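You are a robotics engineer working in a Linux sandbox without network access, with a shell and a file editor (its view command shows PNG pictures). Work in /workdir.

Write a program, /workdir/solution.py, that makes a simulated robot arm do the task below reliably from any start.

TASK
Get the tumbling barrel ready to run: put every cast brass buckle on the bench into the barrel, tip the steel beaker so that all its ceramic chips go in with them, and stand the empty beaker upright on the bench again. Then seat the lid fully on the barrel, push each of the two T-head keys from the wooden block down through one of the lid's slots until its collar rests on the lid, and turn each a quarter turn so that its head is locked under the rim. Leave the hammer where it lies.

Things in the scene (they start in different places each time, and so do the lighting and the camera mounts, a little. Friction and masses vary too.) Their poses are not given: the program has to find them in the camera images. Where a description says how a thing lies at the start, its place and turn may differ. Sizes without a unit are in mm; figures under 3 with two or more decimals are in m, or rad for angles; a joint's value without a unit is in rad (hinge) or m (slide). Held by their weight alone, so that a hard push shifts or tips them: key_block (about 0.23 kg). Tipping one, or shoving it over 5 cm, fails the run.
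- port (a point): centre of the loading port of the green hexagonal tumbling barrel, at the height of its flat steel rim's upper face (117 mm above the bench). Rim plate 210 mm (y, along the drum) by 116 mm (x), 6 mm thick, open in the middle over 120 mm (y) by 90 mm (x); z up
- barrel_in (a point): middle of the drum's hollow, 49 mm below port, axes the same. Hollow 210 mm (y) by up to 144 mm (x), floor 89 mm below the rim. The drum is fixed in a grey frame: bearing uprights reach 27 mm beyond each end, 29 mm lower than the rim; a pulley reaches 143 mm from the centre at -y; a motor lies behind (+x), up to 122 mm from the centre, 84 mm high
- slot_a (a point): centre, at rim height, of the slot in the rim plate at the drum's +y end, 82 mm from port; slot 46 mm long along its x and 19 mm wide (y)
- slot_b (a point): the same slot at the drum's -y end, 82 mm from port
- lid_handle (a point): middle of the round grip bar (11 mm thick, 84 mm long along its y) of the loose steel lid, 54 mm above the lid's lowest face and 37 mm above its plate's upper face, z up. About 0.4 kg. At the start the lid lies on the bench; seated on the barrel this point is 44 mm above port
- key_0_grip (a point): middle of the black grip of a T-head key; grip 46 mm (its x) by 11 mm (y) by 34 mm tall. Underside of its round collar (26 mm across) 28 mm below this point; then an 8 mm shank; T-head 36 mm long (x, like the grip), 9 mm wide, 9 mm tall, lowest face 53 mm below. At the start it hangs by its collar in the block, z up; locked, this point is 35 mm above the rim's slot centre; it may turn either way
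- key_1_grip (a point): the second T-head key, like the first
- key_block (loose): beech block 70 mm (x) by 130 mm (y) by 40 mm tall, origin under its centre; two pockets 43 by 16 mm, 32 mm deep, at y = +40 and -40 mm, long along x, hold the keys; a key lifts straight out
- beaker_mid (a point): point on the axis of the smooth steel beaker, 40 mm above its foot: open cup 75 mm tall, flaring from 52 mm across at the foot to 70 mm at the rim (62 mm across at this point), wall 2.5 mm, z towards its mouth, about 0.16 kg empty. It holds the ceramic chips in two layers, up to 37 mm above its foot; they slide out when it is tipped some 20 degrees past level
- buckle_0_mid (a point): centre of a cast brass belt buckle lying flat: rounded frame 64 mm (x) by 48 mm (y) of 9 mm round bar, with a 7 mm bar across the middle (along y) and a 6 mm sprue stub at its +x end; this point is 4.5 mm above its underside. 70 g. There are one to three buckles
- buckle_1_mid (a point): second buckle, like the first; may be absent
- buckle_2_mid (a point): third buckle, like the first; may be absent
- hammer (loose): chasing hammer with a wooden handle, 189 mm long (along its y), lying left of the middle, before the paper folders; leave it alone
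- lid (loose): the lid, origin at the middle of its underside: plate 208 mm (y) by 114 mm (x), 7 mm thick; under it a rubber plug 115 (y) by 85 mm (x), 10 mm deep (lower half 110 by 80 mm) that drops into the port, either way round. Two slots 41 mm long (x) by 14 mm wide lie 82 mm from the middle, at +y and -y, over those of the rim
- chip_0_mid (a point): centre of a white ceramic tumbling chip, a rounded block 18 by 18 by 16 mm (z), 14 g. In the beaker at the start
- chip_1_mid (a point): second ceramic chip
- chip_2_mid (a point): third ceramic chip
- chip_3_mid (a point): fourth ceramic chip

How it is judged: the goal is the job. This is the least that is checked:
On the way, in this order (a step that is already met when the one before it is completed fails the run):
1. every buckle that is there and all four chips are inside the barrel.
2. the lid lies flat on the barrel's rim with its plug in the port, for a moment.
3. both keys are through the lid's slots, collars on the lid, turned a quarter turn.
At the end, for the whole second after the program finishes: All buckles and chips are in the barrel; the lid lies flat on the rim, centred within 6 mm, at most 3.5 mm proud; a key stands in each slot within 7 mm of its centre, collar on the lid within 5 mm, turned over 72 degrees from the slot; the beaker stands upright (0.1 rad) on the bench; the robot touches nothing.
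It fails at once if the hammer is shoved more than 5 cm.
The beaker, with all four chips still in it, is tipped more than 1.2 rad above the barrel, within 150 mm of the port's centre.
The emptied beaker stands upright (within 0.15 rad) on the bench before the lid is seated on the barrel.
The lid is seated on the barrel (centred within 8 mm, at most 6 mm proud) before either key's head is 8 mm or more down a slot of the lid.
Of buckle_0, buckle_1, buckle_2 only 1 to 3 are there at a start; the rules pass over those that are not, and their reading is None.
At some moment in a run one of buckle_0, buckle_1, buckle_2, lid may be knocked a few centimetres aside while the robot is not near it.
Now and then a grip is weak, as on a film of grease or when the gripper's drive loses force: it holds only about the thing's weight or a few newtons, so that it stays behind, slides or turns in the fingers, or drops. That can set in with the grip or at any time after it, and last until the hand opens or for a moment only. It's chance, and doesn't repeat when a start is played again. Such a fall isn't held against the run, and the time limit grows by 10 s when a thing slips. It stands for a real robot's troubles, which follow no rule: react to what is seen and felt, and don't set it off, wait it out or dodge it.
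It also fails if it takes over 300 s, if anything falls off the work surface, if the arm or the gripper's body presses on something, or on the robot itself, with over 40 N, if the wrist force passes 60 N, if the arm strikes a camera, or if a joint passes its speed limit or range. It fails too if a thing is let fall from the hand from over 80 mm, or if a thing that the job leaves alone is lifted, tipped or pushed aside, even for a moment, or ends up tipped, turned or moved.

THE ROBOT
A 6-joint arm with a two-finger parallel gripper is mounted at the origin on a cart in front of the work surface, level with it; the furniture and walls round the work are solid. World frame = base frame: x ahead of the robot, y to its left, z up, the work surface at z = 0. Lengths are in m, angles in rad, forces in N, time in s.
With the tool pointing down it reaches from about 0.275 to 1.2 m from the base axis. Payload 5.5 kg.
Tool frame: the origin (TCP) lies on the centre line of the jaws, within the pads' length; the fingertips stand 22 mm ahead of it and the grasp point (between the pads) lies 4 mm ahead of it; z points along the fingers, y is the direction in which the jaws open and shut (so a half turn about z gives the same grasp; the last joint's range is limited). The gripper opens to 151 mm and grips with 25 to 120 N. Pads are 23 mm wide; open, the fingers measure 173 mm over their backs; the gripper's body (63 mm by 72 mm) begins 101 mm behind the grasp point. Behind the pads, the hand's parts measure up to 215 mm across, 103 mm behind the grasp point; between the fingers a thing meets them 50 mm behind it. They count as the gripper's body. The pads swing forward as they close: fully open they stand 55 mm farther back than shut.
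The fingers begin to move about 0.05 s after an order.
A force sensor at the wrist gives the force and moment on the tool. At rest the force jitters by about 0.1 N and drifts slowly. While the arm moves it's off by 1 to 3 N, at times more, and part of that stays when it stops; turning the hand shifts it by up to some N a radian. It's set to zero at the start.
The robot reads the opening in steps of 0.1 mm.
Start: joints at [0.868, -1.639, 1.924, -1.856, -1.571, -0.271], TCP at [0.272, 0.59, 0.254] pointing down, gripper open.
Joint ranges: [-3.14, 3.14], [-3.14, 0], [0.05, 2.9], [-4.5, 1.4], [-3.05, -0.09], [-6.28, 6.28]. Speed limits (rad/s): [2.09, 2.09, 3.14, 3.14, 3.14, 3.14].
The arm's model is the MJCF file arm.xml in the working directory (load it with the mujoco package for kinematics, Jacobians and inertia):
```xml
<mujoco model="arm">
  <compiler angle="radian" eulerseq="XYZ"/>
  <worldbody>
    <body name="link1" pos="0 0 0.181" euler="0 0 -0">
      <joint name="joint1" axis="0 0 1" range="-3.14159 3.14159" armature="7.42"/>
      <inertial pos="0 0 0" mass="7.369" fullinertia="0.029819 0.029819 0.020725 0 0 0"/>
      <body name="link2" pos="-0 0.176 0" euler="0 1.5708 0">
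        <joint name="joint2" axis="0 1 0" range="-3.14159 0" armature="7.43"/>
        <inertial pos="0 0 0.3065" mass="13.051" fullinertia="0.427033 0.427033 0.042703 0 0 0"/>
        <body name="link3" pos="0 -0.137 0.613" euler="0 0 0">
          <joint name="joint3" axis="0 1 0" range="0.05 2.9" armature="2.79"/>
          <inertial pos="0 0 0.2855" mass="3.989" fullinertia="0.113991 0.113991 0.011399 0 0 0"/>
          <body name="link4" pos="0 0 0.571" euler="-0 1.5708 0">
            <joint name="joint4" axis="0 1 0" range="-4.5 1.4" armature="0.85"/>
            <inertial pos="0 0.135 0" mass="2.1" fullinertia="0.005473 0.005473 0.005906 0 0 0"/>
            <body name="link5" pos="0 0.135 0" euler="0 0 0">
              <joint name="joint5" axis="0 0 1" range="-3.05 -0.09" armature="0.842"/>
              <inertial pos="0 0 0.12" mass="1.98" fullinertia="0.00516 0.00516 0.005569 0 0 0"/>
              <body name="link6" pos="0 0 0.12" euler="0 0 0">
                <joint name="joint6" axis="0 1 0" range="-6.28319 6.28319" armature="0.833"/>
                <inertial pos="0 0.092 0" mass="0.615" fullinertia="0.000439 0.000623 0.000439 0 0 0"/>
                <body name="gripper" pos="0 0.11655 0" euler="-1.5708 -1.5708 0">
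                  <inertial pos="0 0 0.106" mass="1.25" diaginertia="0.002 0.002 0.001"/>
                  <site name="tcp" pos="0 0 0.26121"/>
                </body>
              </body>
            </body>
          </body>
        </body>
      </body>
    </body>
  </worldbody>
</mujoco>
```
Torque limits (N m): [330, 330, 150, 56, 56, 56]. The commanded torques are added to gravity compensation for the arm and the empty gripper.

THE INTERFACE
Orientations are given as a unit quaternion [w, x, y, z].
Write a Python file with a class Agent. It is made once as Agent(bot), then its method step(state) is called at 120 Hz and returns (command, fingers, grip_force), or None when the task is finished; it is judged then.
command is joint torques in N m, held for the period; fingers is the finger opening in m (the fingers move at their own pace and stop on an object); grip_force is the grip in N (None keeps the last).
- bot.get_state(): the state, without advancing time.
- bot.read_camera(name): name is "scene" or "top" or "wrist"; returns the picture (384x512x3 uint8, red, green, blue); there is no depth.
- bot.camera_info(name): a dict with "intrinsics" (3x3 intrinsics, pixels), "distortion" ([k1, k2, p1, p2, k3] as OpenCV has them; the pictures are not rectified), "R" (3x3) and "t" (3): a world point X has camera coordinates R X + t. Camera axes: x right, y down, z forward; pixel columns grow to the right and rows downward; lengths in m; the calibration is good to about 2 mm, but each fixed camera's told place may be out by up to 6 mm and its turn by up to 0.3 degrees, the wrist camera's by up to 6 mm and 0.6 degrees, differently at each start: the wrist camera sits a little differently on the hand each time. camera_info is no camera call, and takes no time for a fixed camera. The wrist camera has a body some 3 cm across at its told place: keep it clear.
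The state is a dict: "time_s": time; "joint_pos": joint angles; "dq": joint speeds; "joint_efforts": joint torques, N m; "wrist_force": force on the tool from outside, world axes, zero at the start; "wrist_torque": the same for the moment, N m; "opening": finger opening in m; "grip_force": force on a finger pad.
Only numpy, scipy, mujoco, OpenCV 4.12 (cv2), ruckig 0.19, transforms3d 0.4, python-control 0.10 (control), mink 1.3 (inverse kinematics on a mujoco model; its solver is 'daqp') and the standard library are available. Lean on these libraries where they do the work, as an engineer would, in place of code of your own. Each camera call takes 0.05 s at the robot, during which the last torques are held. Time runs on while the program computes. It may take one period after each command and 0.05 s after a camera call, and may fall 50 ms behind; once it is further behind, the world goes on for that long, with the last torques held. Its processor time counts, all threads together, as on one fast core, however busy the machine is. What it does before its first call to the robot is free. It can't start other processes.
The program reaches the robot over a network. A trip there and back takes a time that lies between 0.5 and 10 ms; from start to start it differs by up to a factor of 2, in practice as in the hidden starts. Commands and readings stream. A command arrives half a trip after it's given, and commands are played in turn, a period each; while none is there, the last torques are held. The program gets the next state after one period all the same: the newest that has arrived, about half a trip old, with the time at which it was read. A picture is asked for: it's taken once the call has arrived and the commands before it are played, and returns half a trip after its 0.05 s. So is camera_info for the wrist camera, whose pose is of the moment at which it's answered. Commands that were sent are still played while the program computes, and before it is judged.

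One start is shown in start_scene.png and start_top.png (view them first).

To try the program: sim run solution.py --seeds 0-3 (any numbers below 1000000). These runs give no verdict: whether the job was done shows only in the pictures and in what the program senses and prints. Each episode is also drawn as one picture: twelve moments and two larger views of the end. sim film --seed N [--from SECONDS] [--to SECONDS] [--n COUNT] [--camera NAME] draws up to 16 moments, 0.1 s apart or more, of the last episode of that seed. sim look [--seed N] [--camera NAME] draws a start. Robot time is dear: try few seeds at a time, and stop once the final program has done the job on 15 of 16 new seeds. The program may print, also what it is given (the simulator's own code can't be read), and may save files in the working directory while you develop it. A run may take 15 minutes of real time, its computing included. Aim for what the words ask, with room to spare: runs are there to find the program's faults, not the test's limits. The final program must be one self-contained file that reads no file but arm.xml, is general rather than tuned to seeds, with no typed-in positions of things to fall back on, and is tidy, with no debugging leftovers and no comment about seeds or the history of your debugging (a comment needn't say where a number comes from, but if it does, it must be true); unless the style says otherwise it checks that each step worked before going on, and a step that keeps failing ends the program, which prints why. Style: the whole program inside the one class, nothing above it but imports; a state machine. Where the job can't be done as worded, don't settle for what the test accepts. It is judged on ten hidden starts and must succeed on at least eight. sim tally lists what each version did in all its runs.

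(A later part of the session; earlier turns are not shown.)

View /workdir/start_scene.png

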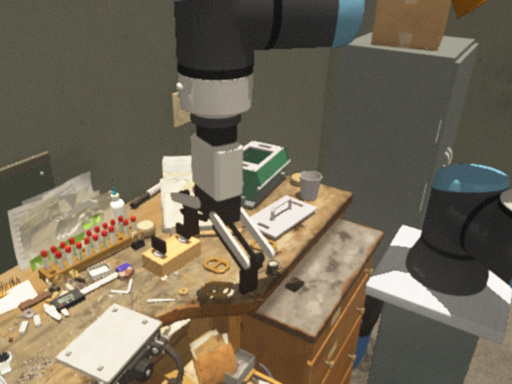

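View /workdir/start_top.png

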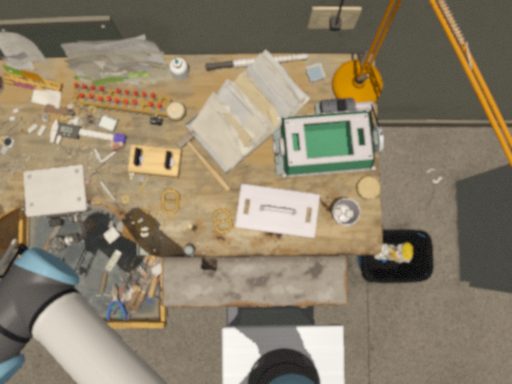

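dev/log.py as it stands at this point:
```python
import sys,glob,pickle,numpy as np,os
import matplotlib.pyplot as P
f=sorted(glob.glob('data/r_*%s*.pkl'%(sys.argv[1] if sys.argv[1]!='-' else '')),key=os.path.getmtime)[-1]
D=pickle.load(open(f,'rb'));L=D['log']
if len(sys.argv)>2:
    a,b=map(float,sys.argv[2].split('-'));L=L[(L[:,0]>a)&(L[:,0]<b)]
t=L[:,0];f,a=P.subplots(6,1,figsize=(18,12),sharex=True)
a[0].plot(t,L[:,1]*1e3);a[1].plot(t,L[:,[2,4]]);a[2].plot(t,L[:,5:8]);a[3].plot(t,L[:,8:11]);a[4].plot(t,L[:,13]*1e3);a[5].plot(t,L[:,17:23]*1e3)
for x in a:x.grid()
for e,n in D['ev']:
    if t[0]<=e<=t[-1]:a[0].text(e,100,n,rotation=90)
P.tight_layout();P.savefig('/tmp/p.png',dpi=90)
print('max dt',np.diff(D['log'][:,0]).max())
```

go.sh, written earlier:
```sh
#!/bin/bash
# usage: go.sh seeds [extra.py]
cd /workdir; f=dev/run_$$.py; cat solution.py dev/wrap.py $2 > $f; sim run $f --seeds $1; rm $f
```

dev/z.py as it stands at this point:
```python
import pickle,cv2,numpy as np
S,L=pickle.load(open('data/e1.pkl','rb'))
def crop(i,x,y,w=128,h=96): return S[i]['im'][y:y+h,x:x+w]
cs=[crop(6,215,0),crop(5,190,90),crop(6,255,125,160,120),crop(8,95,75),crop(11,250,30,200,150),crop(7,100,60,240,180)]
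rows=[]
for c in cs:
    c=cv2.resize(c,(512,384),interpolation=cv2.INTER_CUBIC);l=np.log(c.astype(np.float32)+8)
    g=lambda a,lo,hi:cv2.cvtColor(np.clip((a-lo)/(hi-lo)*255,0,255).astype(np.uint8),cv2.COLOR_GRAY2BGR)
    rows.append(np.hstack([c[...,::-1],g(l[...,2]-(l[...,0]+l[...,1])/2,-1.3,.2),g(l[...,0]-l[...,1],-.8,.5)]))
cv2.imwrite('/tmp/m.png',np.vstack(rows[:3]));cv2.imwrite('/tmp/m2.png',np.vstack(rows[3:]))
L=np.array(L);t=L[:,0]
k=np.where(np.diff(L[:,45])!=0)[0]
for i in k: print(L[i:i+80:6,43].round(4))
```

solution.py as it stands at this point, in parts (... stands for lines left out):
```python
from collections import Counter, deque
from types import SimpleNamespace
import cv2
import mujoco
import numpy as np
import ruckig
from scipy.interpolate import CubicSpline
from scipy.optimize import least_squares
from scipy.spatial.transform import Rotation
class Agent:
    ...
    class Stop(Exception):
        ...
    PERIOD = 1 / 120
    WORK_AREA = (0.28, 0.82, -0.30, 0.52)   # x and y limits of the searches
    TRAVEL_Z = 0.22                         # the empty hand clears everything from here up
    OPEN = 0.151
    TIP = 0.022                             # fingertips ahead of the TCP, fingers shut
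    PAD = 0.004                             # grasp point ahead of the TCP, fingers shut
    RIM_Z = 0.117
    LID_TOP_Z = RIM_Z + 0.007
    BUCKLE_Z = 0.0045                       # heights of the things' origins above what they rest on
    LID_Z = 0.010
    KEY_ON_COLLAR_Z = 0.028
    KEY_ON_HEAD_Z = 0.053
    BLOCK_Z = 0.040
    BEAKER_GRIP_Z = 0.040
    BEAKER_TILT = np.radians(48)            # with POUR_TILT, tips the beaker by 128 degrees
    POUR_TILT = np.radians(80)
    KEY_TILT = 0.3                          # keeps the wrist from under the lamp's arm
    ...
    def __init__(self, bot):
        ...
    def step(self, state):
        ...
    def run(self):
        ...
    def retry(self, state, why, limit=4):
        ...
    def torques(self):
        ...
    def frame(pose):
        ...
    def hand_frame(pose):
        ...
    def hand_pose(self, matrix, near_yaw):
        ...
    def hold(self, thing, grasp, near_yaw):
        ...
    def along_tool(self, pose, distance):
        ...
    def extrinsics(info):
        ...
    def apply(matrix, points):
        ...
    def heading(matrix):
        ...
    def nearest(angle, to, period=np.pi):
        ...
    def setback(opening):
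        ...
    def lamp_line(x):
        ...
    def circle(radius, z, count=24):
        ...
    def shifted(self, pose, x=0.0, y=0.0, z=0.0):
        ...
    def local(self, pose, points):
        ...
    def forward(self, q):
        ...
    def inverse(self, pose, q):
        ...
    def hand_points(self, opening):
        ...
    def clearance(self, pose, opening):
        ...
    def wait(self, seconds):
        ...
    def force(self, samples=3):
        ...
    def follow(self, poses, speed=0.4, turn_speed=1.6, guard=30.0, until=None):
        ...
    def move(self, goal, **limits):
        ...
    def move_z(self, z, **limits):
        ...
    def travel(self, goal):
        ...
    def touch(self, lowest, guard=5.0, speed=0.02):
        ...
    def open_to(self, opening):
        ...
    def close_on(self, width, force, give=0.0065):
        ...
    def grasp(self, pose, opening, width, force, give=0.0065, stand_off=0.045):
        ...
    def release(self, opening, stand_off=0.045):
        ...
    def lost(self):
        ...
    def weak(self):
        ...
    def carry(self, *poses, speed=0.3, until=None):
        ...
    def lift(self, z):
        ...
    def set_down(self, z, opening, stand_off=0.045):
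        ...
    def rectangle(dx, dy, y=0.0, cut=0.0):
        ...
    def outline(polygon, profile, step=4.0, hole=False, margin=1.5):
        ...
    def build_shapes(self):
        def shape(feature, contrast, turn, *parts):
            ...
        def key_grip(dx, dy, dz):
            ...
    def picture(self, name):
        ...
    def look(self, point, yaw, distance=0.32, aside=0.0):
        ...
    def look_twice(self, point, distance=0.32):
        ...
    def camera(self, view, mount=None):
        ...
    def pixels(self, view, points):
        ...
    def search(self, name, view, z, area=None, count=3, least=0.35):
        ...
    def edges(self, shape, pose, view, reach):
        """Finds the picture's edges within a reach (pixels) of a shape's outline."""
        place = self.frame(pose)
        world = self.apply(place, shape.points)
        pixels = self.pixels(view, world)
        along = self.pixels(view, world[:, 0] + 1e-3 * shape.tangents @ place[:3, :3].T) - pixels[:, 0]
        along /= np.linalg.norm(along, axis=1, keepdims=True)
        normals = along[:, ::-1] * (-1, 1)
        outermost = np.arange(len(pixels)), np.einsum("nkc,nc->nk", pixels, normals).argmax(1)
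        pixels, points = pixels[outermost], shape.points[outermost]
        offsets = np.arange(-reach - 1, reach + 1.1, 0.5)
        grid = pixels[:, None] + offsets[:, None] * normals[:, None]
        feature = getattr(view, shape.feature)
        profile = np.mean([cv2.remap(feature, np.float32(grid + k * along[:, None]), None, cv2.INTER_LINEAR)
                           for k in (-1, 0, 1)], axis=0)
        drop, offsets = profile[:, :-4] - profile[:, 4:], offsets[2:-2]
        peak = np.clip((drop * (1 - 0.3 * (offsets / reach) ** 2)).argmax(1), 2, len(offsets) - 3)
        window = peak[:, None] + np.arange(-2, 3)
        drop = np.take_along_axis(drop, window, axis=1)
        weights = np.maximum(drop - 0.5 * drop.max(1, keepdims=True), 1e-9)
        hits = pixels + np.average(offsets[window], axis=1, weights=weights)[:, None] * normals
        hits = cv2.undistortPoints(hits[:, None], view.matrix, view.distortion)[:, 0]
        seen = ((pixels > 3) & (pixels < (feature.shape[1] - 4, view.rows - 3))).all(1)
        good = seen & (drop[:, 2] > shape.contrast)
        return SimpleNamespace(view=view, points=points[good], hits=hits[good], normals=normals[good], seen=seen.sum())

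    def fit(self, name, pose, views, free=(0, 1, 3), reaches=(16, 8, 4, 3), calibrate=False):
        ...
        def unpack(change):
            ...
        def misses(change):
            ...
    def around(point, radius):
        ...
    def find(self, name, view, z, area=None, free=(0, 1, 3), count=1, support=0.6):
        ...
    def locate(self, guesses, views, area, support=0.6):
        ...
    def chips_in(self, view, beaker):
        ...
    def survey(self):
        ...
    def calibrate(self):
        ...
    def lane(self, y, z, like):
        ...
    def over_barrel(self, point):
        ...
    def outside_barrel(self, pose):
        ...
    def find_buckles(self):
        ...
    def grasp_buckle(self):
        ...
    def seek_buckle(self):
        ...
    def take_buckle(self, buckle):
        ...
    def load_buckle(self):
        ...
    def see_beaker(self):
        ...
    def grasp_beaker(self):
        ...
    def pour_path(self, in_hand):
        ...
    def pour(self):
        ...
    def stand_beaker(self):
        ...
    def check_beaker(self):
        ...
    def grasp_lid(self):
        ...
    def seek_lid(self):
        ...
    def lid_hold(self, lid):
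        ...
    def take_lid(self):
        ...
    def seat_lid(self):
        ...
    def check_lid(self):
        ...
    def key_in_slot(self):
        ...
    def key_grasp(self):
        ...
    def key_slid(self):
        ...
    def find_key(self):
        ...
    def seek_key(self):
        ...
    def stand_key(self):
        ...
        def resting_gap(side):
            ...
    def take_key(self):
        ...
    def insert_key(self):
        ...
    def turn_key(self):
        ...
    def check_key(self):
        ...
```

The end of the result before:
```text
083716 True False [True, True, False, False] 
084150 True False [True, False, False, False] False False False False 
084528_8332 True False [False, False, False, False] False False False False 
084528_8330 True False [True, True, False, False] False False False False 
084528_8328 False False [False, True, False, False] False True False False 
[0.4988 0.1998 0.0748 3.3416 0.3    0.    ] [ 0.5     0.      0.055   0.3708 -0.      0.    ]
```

```bash
cd /workdir; cat > dev/x_key.py <<'E'
# test rig: skip the loading, and let each key go once while it is carried low over the bench
import random
def redirect(s,st):
    return s.grasp_lid if st is not None and st.__name__=='find_buckles' else st
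Agent.redirect=redirect
_step=Agent.step
def step(s,st):
    r=_step(s,st)
    if r is None: return r
    D=s.__dict__.setdefault('_drop',{})
    if s._name=='insert_key':
        t0=D.setdefault(s.locked,st['time_s']+random.uniform(.7,2.0))
        if t0<st['time_s']<t0+.12 and s.pose[2]<.13: return r[0],.016,r[2]
    return r
Agent.step=step
_loc=Agent.locate
def locate(s,*a,**k):
    r=yield from _loc(s,*a,**k); print('  located',r[:3]); return r
Agent.locate=locate
E
time dev/go.sh 20-23 dev/x_key.py
```

```text
seed 20: ran (59.03 s)
  peaks (forces smoothed over 0.04 s; joint_speed as a share of its limit): {'wrist_N': 8.05, 'joint_speed': 0.57}
  printed:
    40.0 s: a key dropped; going to seek_key
      located [('key_flat', array([ 0.4309, -0.0044,  0.007 ,  0.198 , -0.0014,  0.2645]))]
    48.9 s: there is no room for the hand at the fallen key; going to seek_key
      located [('key_flat', array([ 0.431 , -0.0045,  0.0067,  0.1978, -0.0077,  0.284 ]))]
    STOPPED in stand_key there is no room for the hand at the fallen key (2 times)
    id 090816_8330 survey@0 calibrate@6 grasp_lid@15 take_lid@19 seat_lid@24 check_lid@28 find_key@31 take_key@34 insert_key@38 seek_key@40 stand_key@49 seek_key@49 stand_key@57
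seed 21: ran (59.27 s)
  peaks (forces smoothed over 0.04 s; joint_speed as a share of its limit): {'wrist_N': 9.02, 'joint_speed': 0.54}
  printed:
    39.9 s: a key dropped; going to seek_key
      located [('key_flat', array([ 0.4008,  0.0664,  0.0069,  0.7219,  0.0284, -0.2489]))]
    48.8 s: there is no room for the hand at the fallen key; going to seek_key
      located [('key_flat', array([ 0.4008,  0.0663,  0.0067,  0.7158,  0.0286, -0.3179]))]
    STOPPED in stand_key there is no room for the hand at the fallen key (2 times)
    id 090816_8333 survey@0 calibrate@6 grasp_lid@15 take_lid@19 seat_lid@24 check_lid@28 find_key@31 take_key@34 insert_key@38 seek_key@40 stand_key@49 seek_key@49 stand_key@58
seed 22: ran (125.57 s)
  peaks (forces smoothed over 0.04 s; joint_speed as a share of its limit): {'wrist_N': 8.83, 'joint_speed': 0.57}
  printed:
    39.5 s: a key dropped; going to seek_key
      located [('key', array([ 0.4282,  0.2859,  0.0504,  0.095 , -0.0259,  0.0176])), ('key_flat', array([ 0.4291,  0.2803,  0.0394,  0.1024, -0.0476,  0.8919])), ('key_flat', array([ 0.429 ,  0.2803,  0.0394,  0.103 , -0.0454,  0.8921]))]
    61.3 s: a key is not locked in its slot; going to seek_key
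      located [('key', array([ 0.6088, -0.1843,  0.1495,  1.6729,  0.0473,  0.0259]))]
    77.0 s: a key is not locked in its slot; going to seek_key
      located [('key', array([ 0.6068, -0.1843,  0.1494, -1.4838, -0.0484, -0.0253]))]
    92.7 s: a key is not locked in its slot; going to seek_key
      located [('key', array([ 0.6049, -0.1843,  0.1493,  1.6572,  0.0398,  0.0234]))]
    108.4 s: a key is not locked in its slot; going to seek_key
      located [('key', array([ 0.6031, -0.1842,  0.1496, -1.4843, -0.0442, -0.0279]))]
    STOPPED in check_key a key is not locked in its slot (5 times)
    id 090816_8324 survey@0 calibrate@6 grasp_lid@15 take_lid@19 seat_lid@24 check_lid@28 find_key@31 take_key@34 insert_key@38 seek_key@40 take_key@46 insert_key@50 turn_key@55 check_key@58 seek_key@61 take_key@69 turn_key@73 check_key@74 seek_key@77 take_key@85 turn_key@89 check_key@90 seek_key@93 take_key@100 turn_key@104 check_key@105 seek_key@108 take_key@116 turn_key@120 check_key@121
seed 23: ran (59.1 s)
  peaks (forces smoothed over 0.04 s; joint_speed as a share of its limit): {'wrist_N': 8.55, 'joint_speed': 0.58}
  printed:
    40.0 s: a key dropped; going to seek_key
      located [('key_flat', array([ 0.424 ,  0.0737,  0.0069,  0.1568,  0.0141, -0.2547]))]
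    48.7 s: there is no room for the hand at the fallen key; going to seek_key
      located [('key_flat', array([ 0.4241,  0.0735,  0.0052,  0.1552,  0.0158, -0.1732]))]
    STOPPED in stand_key there is no room for the hand at the fallen key (2 times)
    id 090816_8332 survey@0 calibrate@6 grasp_lid@15 take_lid@19 seat_lid@24 check_lid@28 find_key@31 take_key@34 insert_key@38 seek_key@40 stand_key@49 seek_key@49 stand_key@57
seed 20 drawn, picture: /workdir/pics/film_16_20.png
seed 21 drawn, picture: /workdir/pics/film_16_21.png
seed 22 drawn, picture: /workdir/pics/film_16_22.png
seed 23 drawn, picture: /workdir/pics/film_16_23.png
4 run

real	4m37.649s
user	0m0.031s
sys	0m0.010s
```

```bash
cd /workdir; python - <<'E'
exec(open('/workdir/dev/off.py').read())
o=[]
for tag,name,p in [('090816_8330','key_flat',[0.4309,-0.0044,0.007,0.198,-0.0014,0.2645]),('090816_8333','key_flat',[0.4008,0.0664,0.0069,0.7219,0.0284,-0.2489]),('090816_8324','key',[0.6088,-0.1843,0.1495,1.6729,0.0473,0.0259])]:
    A,V,D=load(tag);row=[]
    vs=[v for v in V if v.st=='seek_key'];vs=vs[:4] if name!='key' else [v for v in V if v.st=='check_key'][:2]+vs[2:4]
    for v in vs:
        e=A.edges(A.shapes[name],np.array(p),v,3);px=A.pixels(v,A.apply(A.frame(p),e.points));c=np.clip(px.mean(0).astype(int)-60,0,[392,264])
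        im=cv2.resize(v.image[c[1]:c[1]+120,c[0]:c[0]+120,::-1],None,fx=4,fy=4,interpolation=cv2.INTER_CUBIC);im=(255*(im/255.)**.7).astype(np.uint8)
        for q in px:cv2.circle(im,tuple(((q-c)*4+1.5).astype(int)),1,(0,0,255),-1)
        row.append(im)
    o.append(np.hstack(row));print(A.barrel)
cv2.imwrite('/tmp/m.png',np.vstack(o))
E
python dev/log.py 090816_8324 46-75
```

View /tmp/m.png

```text
[ 0.6028 -0.109   0.117  -0.0869  0.      0.    ]
[ 0.6177 -0.1263  0.117   0.0951  0.      0.    ]
[ 0.602  -0.1037  0.117   0.0954  0.      0.    ]
max dt 0.06670000000000442
```

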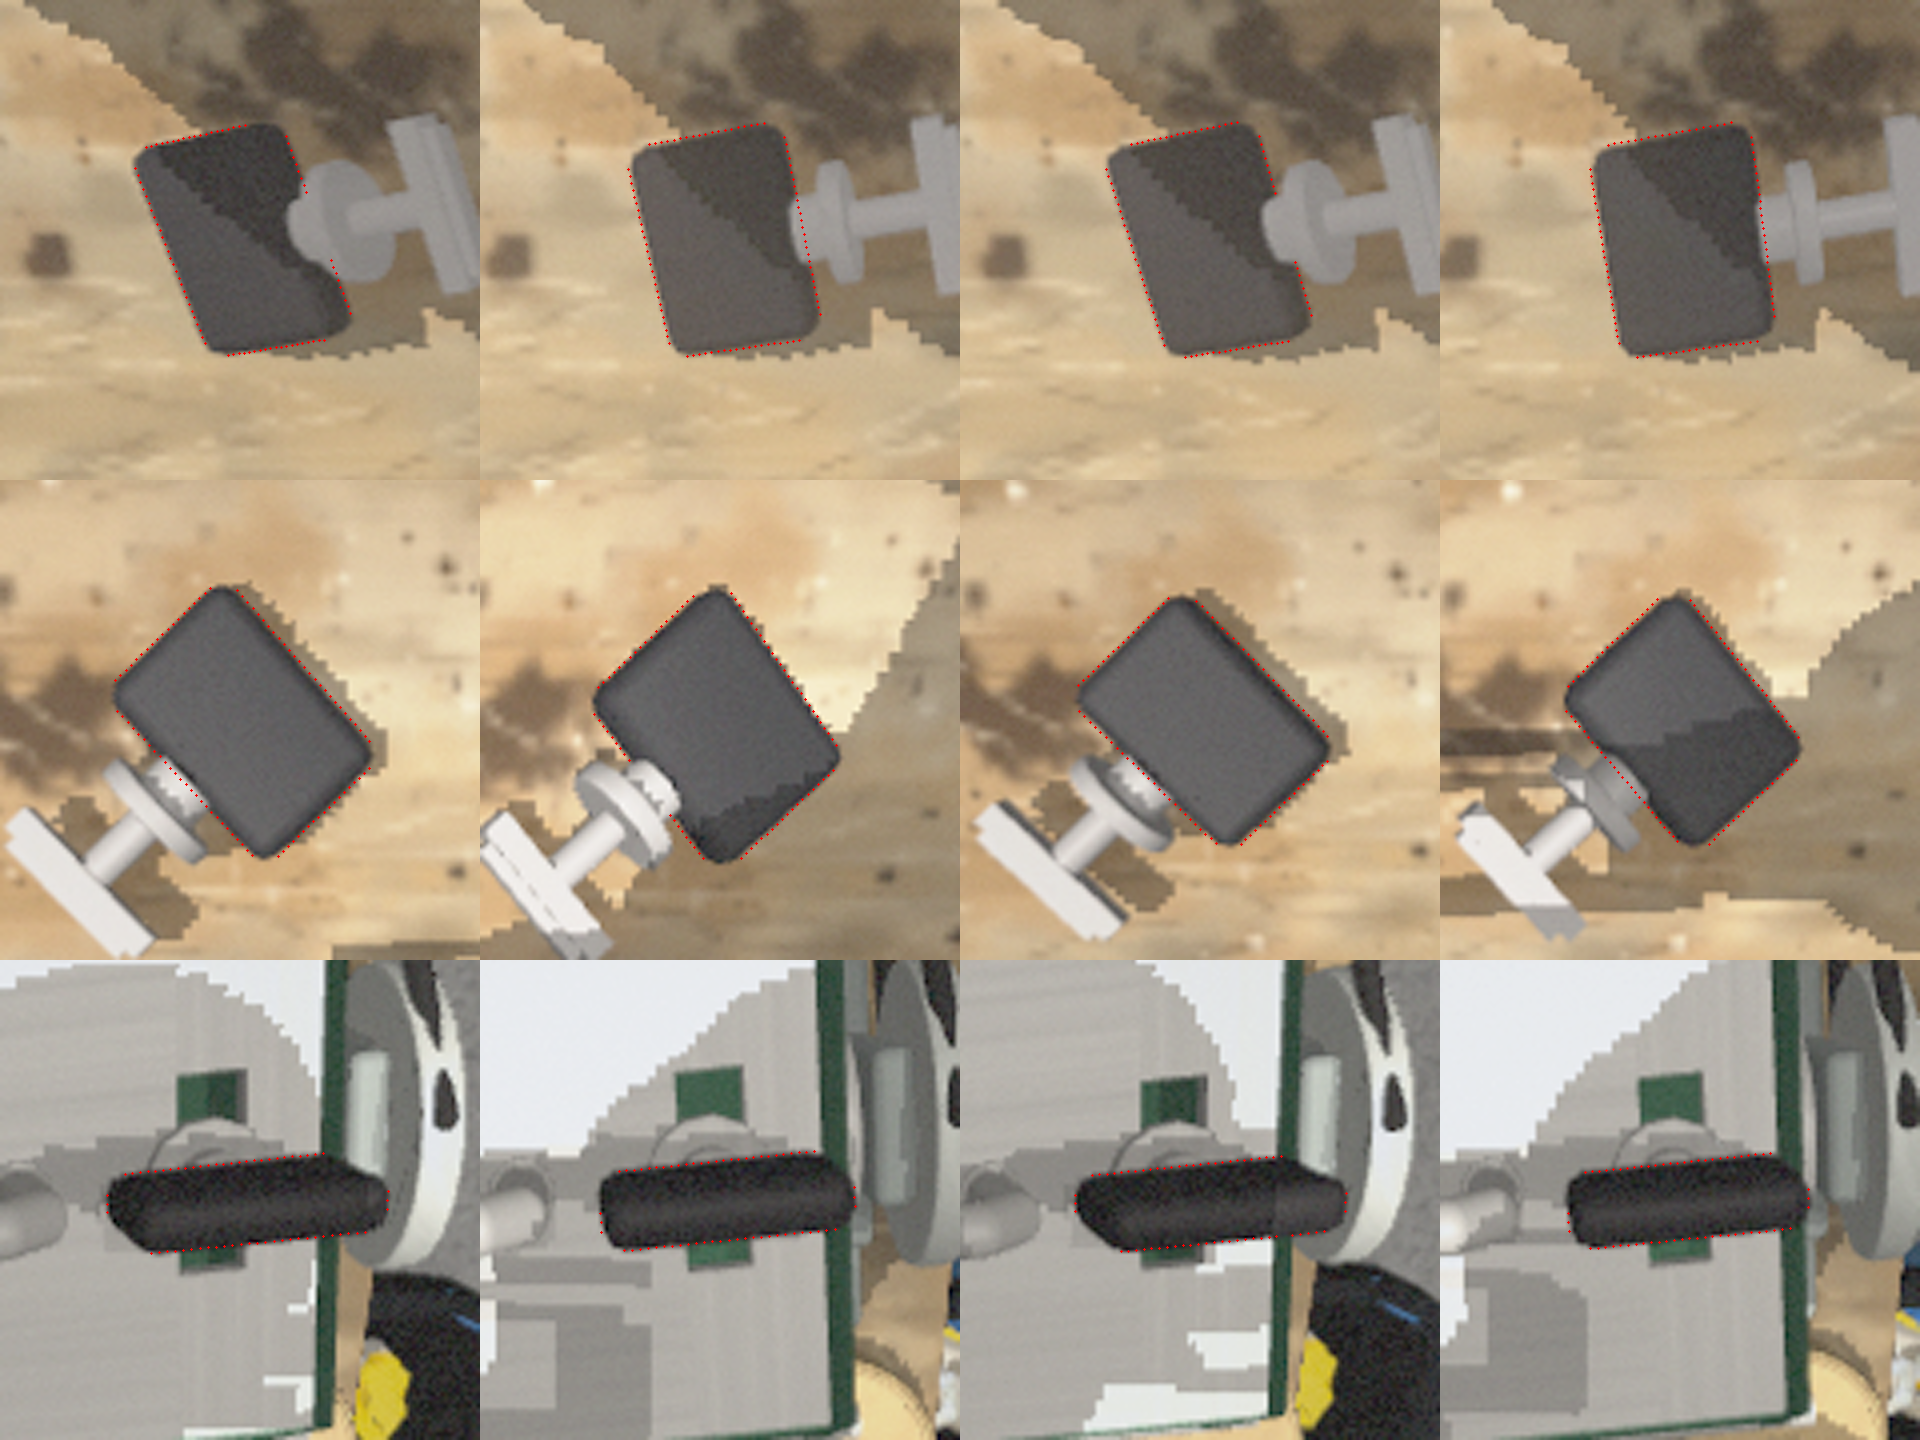

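```bash
cd /workdir; python - <<'E'
exec(open('/workdir/dev/off.py').read())
import solution
src=open('/workdir/solution.py').read()
for c,b in [(8,0),(8,.3),(8,.5),(60,0),(60,.2),(200,0)]:
  ns={};exec(src.replace("hits = pixels + np.average(offsets[window], axis=1, weights=weights)[:, None] * normals","hits = pixels + (%f+np.average(offsets[window], axis=1, weights=weights))[:, None] * normals"%b),ns)
  print('c',c,'b',b)
  for tag,name,p,st in [('090816_8330','key_flat',[0.4309,-0.0044,0.007,0.198,-0.0014,0.2645],'seek_key'),('090816_8333','key_flat',[0.4008,0.0664,0.0069,0.7219,0.0284,-0.2489],'seek_key'),('090816_8332','key_flat',[0.424,0.0737,0.0069,0.1568,0.0141,-0.2547],'seek_key'),('090816_8324','key',[0.6088,-0.1843,0.152,1.6729,0,0],'check_key'),('090816_8324','key',[0.4282,0.2859,0.053,0.095,0,0],'seek_key')]:
    A,V,D=load(tag);A.__class__=ns['Agent']
    vs=[v for v in V if v.st==st][:2]
    for v in vs:v.dark=-np.log(v.image.max(2).astype(np.float32)+c)*(50+c)/58
    r=run(A.fit(name,p,vs,range(6),(6,4,3,3)));r2=run(A.fit(name,p,vs,range(4),(10,6,4,3)))
    print('   ',name,r[0][[2,4,5]],round(r[1],2),r2[0][:3],round(r2[1],2))
E
```

```text
c 8 b 0
    key_flat [ 0.007  -0.0013  0.2643] 0.88 [ 0.4309 -0.0044  0.007 ] 0.88
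    key_flat [ 0.0069  0.0287 -0.2492] 0.95 [0.4008 0.0664 0.0069] 0.96
    key_flat [ 0.0069  0.0135 -0.2552] 0.95 [0.424  0.0737 0.0069] 0.96
    key [0.1492 0.0457 0.0244] 1.0 [ 0.6076 -0.1861  0.1423] 0.95
    key [ 0.0504 -0.0258  0.0176] 0.78 [0.4283 0.2858 0.0505] 0.78
c 8 b 0.3
    key_flat [ 0.0073 -0.0102  0.2311] 0.89 [ 0.4308 -0.0044  0.0077] 0.89
    key_flat [ 0.0072  0.0029 -0.2233] 0.96 [0.4007 0.0664 0.0073] 0.95
    key_flat [ 0.0073 -0.0071 -0.2245] 0.96 [0.4239 0.0737 0.0075] 0.96
    key [0.1504 0.0303 0.0093] 1.0 [ 0.6087 -0.1842  0.149 ] 1.0
    key [ 0.0515 -0.0223 -0.0122] 1.0 [0.4281 0.2857 0.0512] 0.96
c 8 b 0.5
    key_flat [ 0.0075 -0.0107  0.2094] 0.89 [ 0.4307 -0.0043  0.0082] 0.89
    key_flat [ 0.0072 -0.0123 -0.1879] 0.95 [0.4006 0.0664 0.0076] 0.95
    key_flat [ 0.0074 -0.0123 -0.2019] 0.95 [0.4238 0.0737 0.0078] 0.95
    key [0.1518 0.0166 0.0007] 1.0 [ 0.609  -0.1837  0.1511] 1.0
    key [ 0.0518 -0.0115 -0.0147] 1.0 [0.428  0.2857 0.0516] 1.0
c 60 b 0
    key_flat [ 0.0071 -0.0027  0.258 ] 0.87 [ 0.4309 -0.0044  0.0072] 0.87
    key_flat [ 0.0068  0.0438 -0.2035] 0.95 [0.4008 0.0664 0.0069] 0.95
    key_flat [ 0.0066  0.0246 -0.2037] 0.95 [0.424  0.0737 0.0069] 0.95
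    key [0.1493 0.0439 0.0187] 1.0 [ 0.608  -0.1855  0.1446] 0.96
    key [ 0.0506 -0.0233  0.0122] 0.78 [0.4281 0.2858 0.0507] 0.78
c 60 b 0.2
    key_flat [ 0.0073 -0.0085  0.2366] 0.88 [ 0.4308 -0.0044  0.0076] 0.88
    key_flat [ 0.0071  0.0271 -0.2219] 0.95 [0.4007 0.0664 0.0072] 0.95
    key_flat [ 0.0072 -0.0018 -0.2316] 0.96 [0.4239 0.0737 0.0073] 0.96
    key [0.15   0.034  0.0088] 1.0 [ 0.6086 -0.1842  0.1487] 1.0
    key [ 0.0515 -0.0219 -0.0163] 0.99 [0.4281 0.2857 0.0512] 0.98
c 200 b 0
    key_flat [ 0.0072 -0.0014  0.2533] 0.85 [ 0.4309 -0.0044  0.0073] 0.86
    key_flat [ 0.0068  0.0483 -0.195 ] 0.95 [0.4008 0.0664 0.007 ] 0.95
    key_flat [ 0.0064  0.0256 -0.185 ] 0.95 [0.424  0.0736 0.0069] 0.95
    key [0.1494 0.0431 0.0148] 1.0 [ 0.6083 -0.1846  0.1466] 0.98
    key [ 0.0508 -0.0215  0.008 ] 0.78 [0.4281 0.2858 0.0509] 0.78
```

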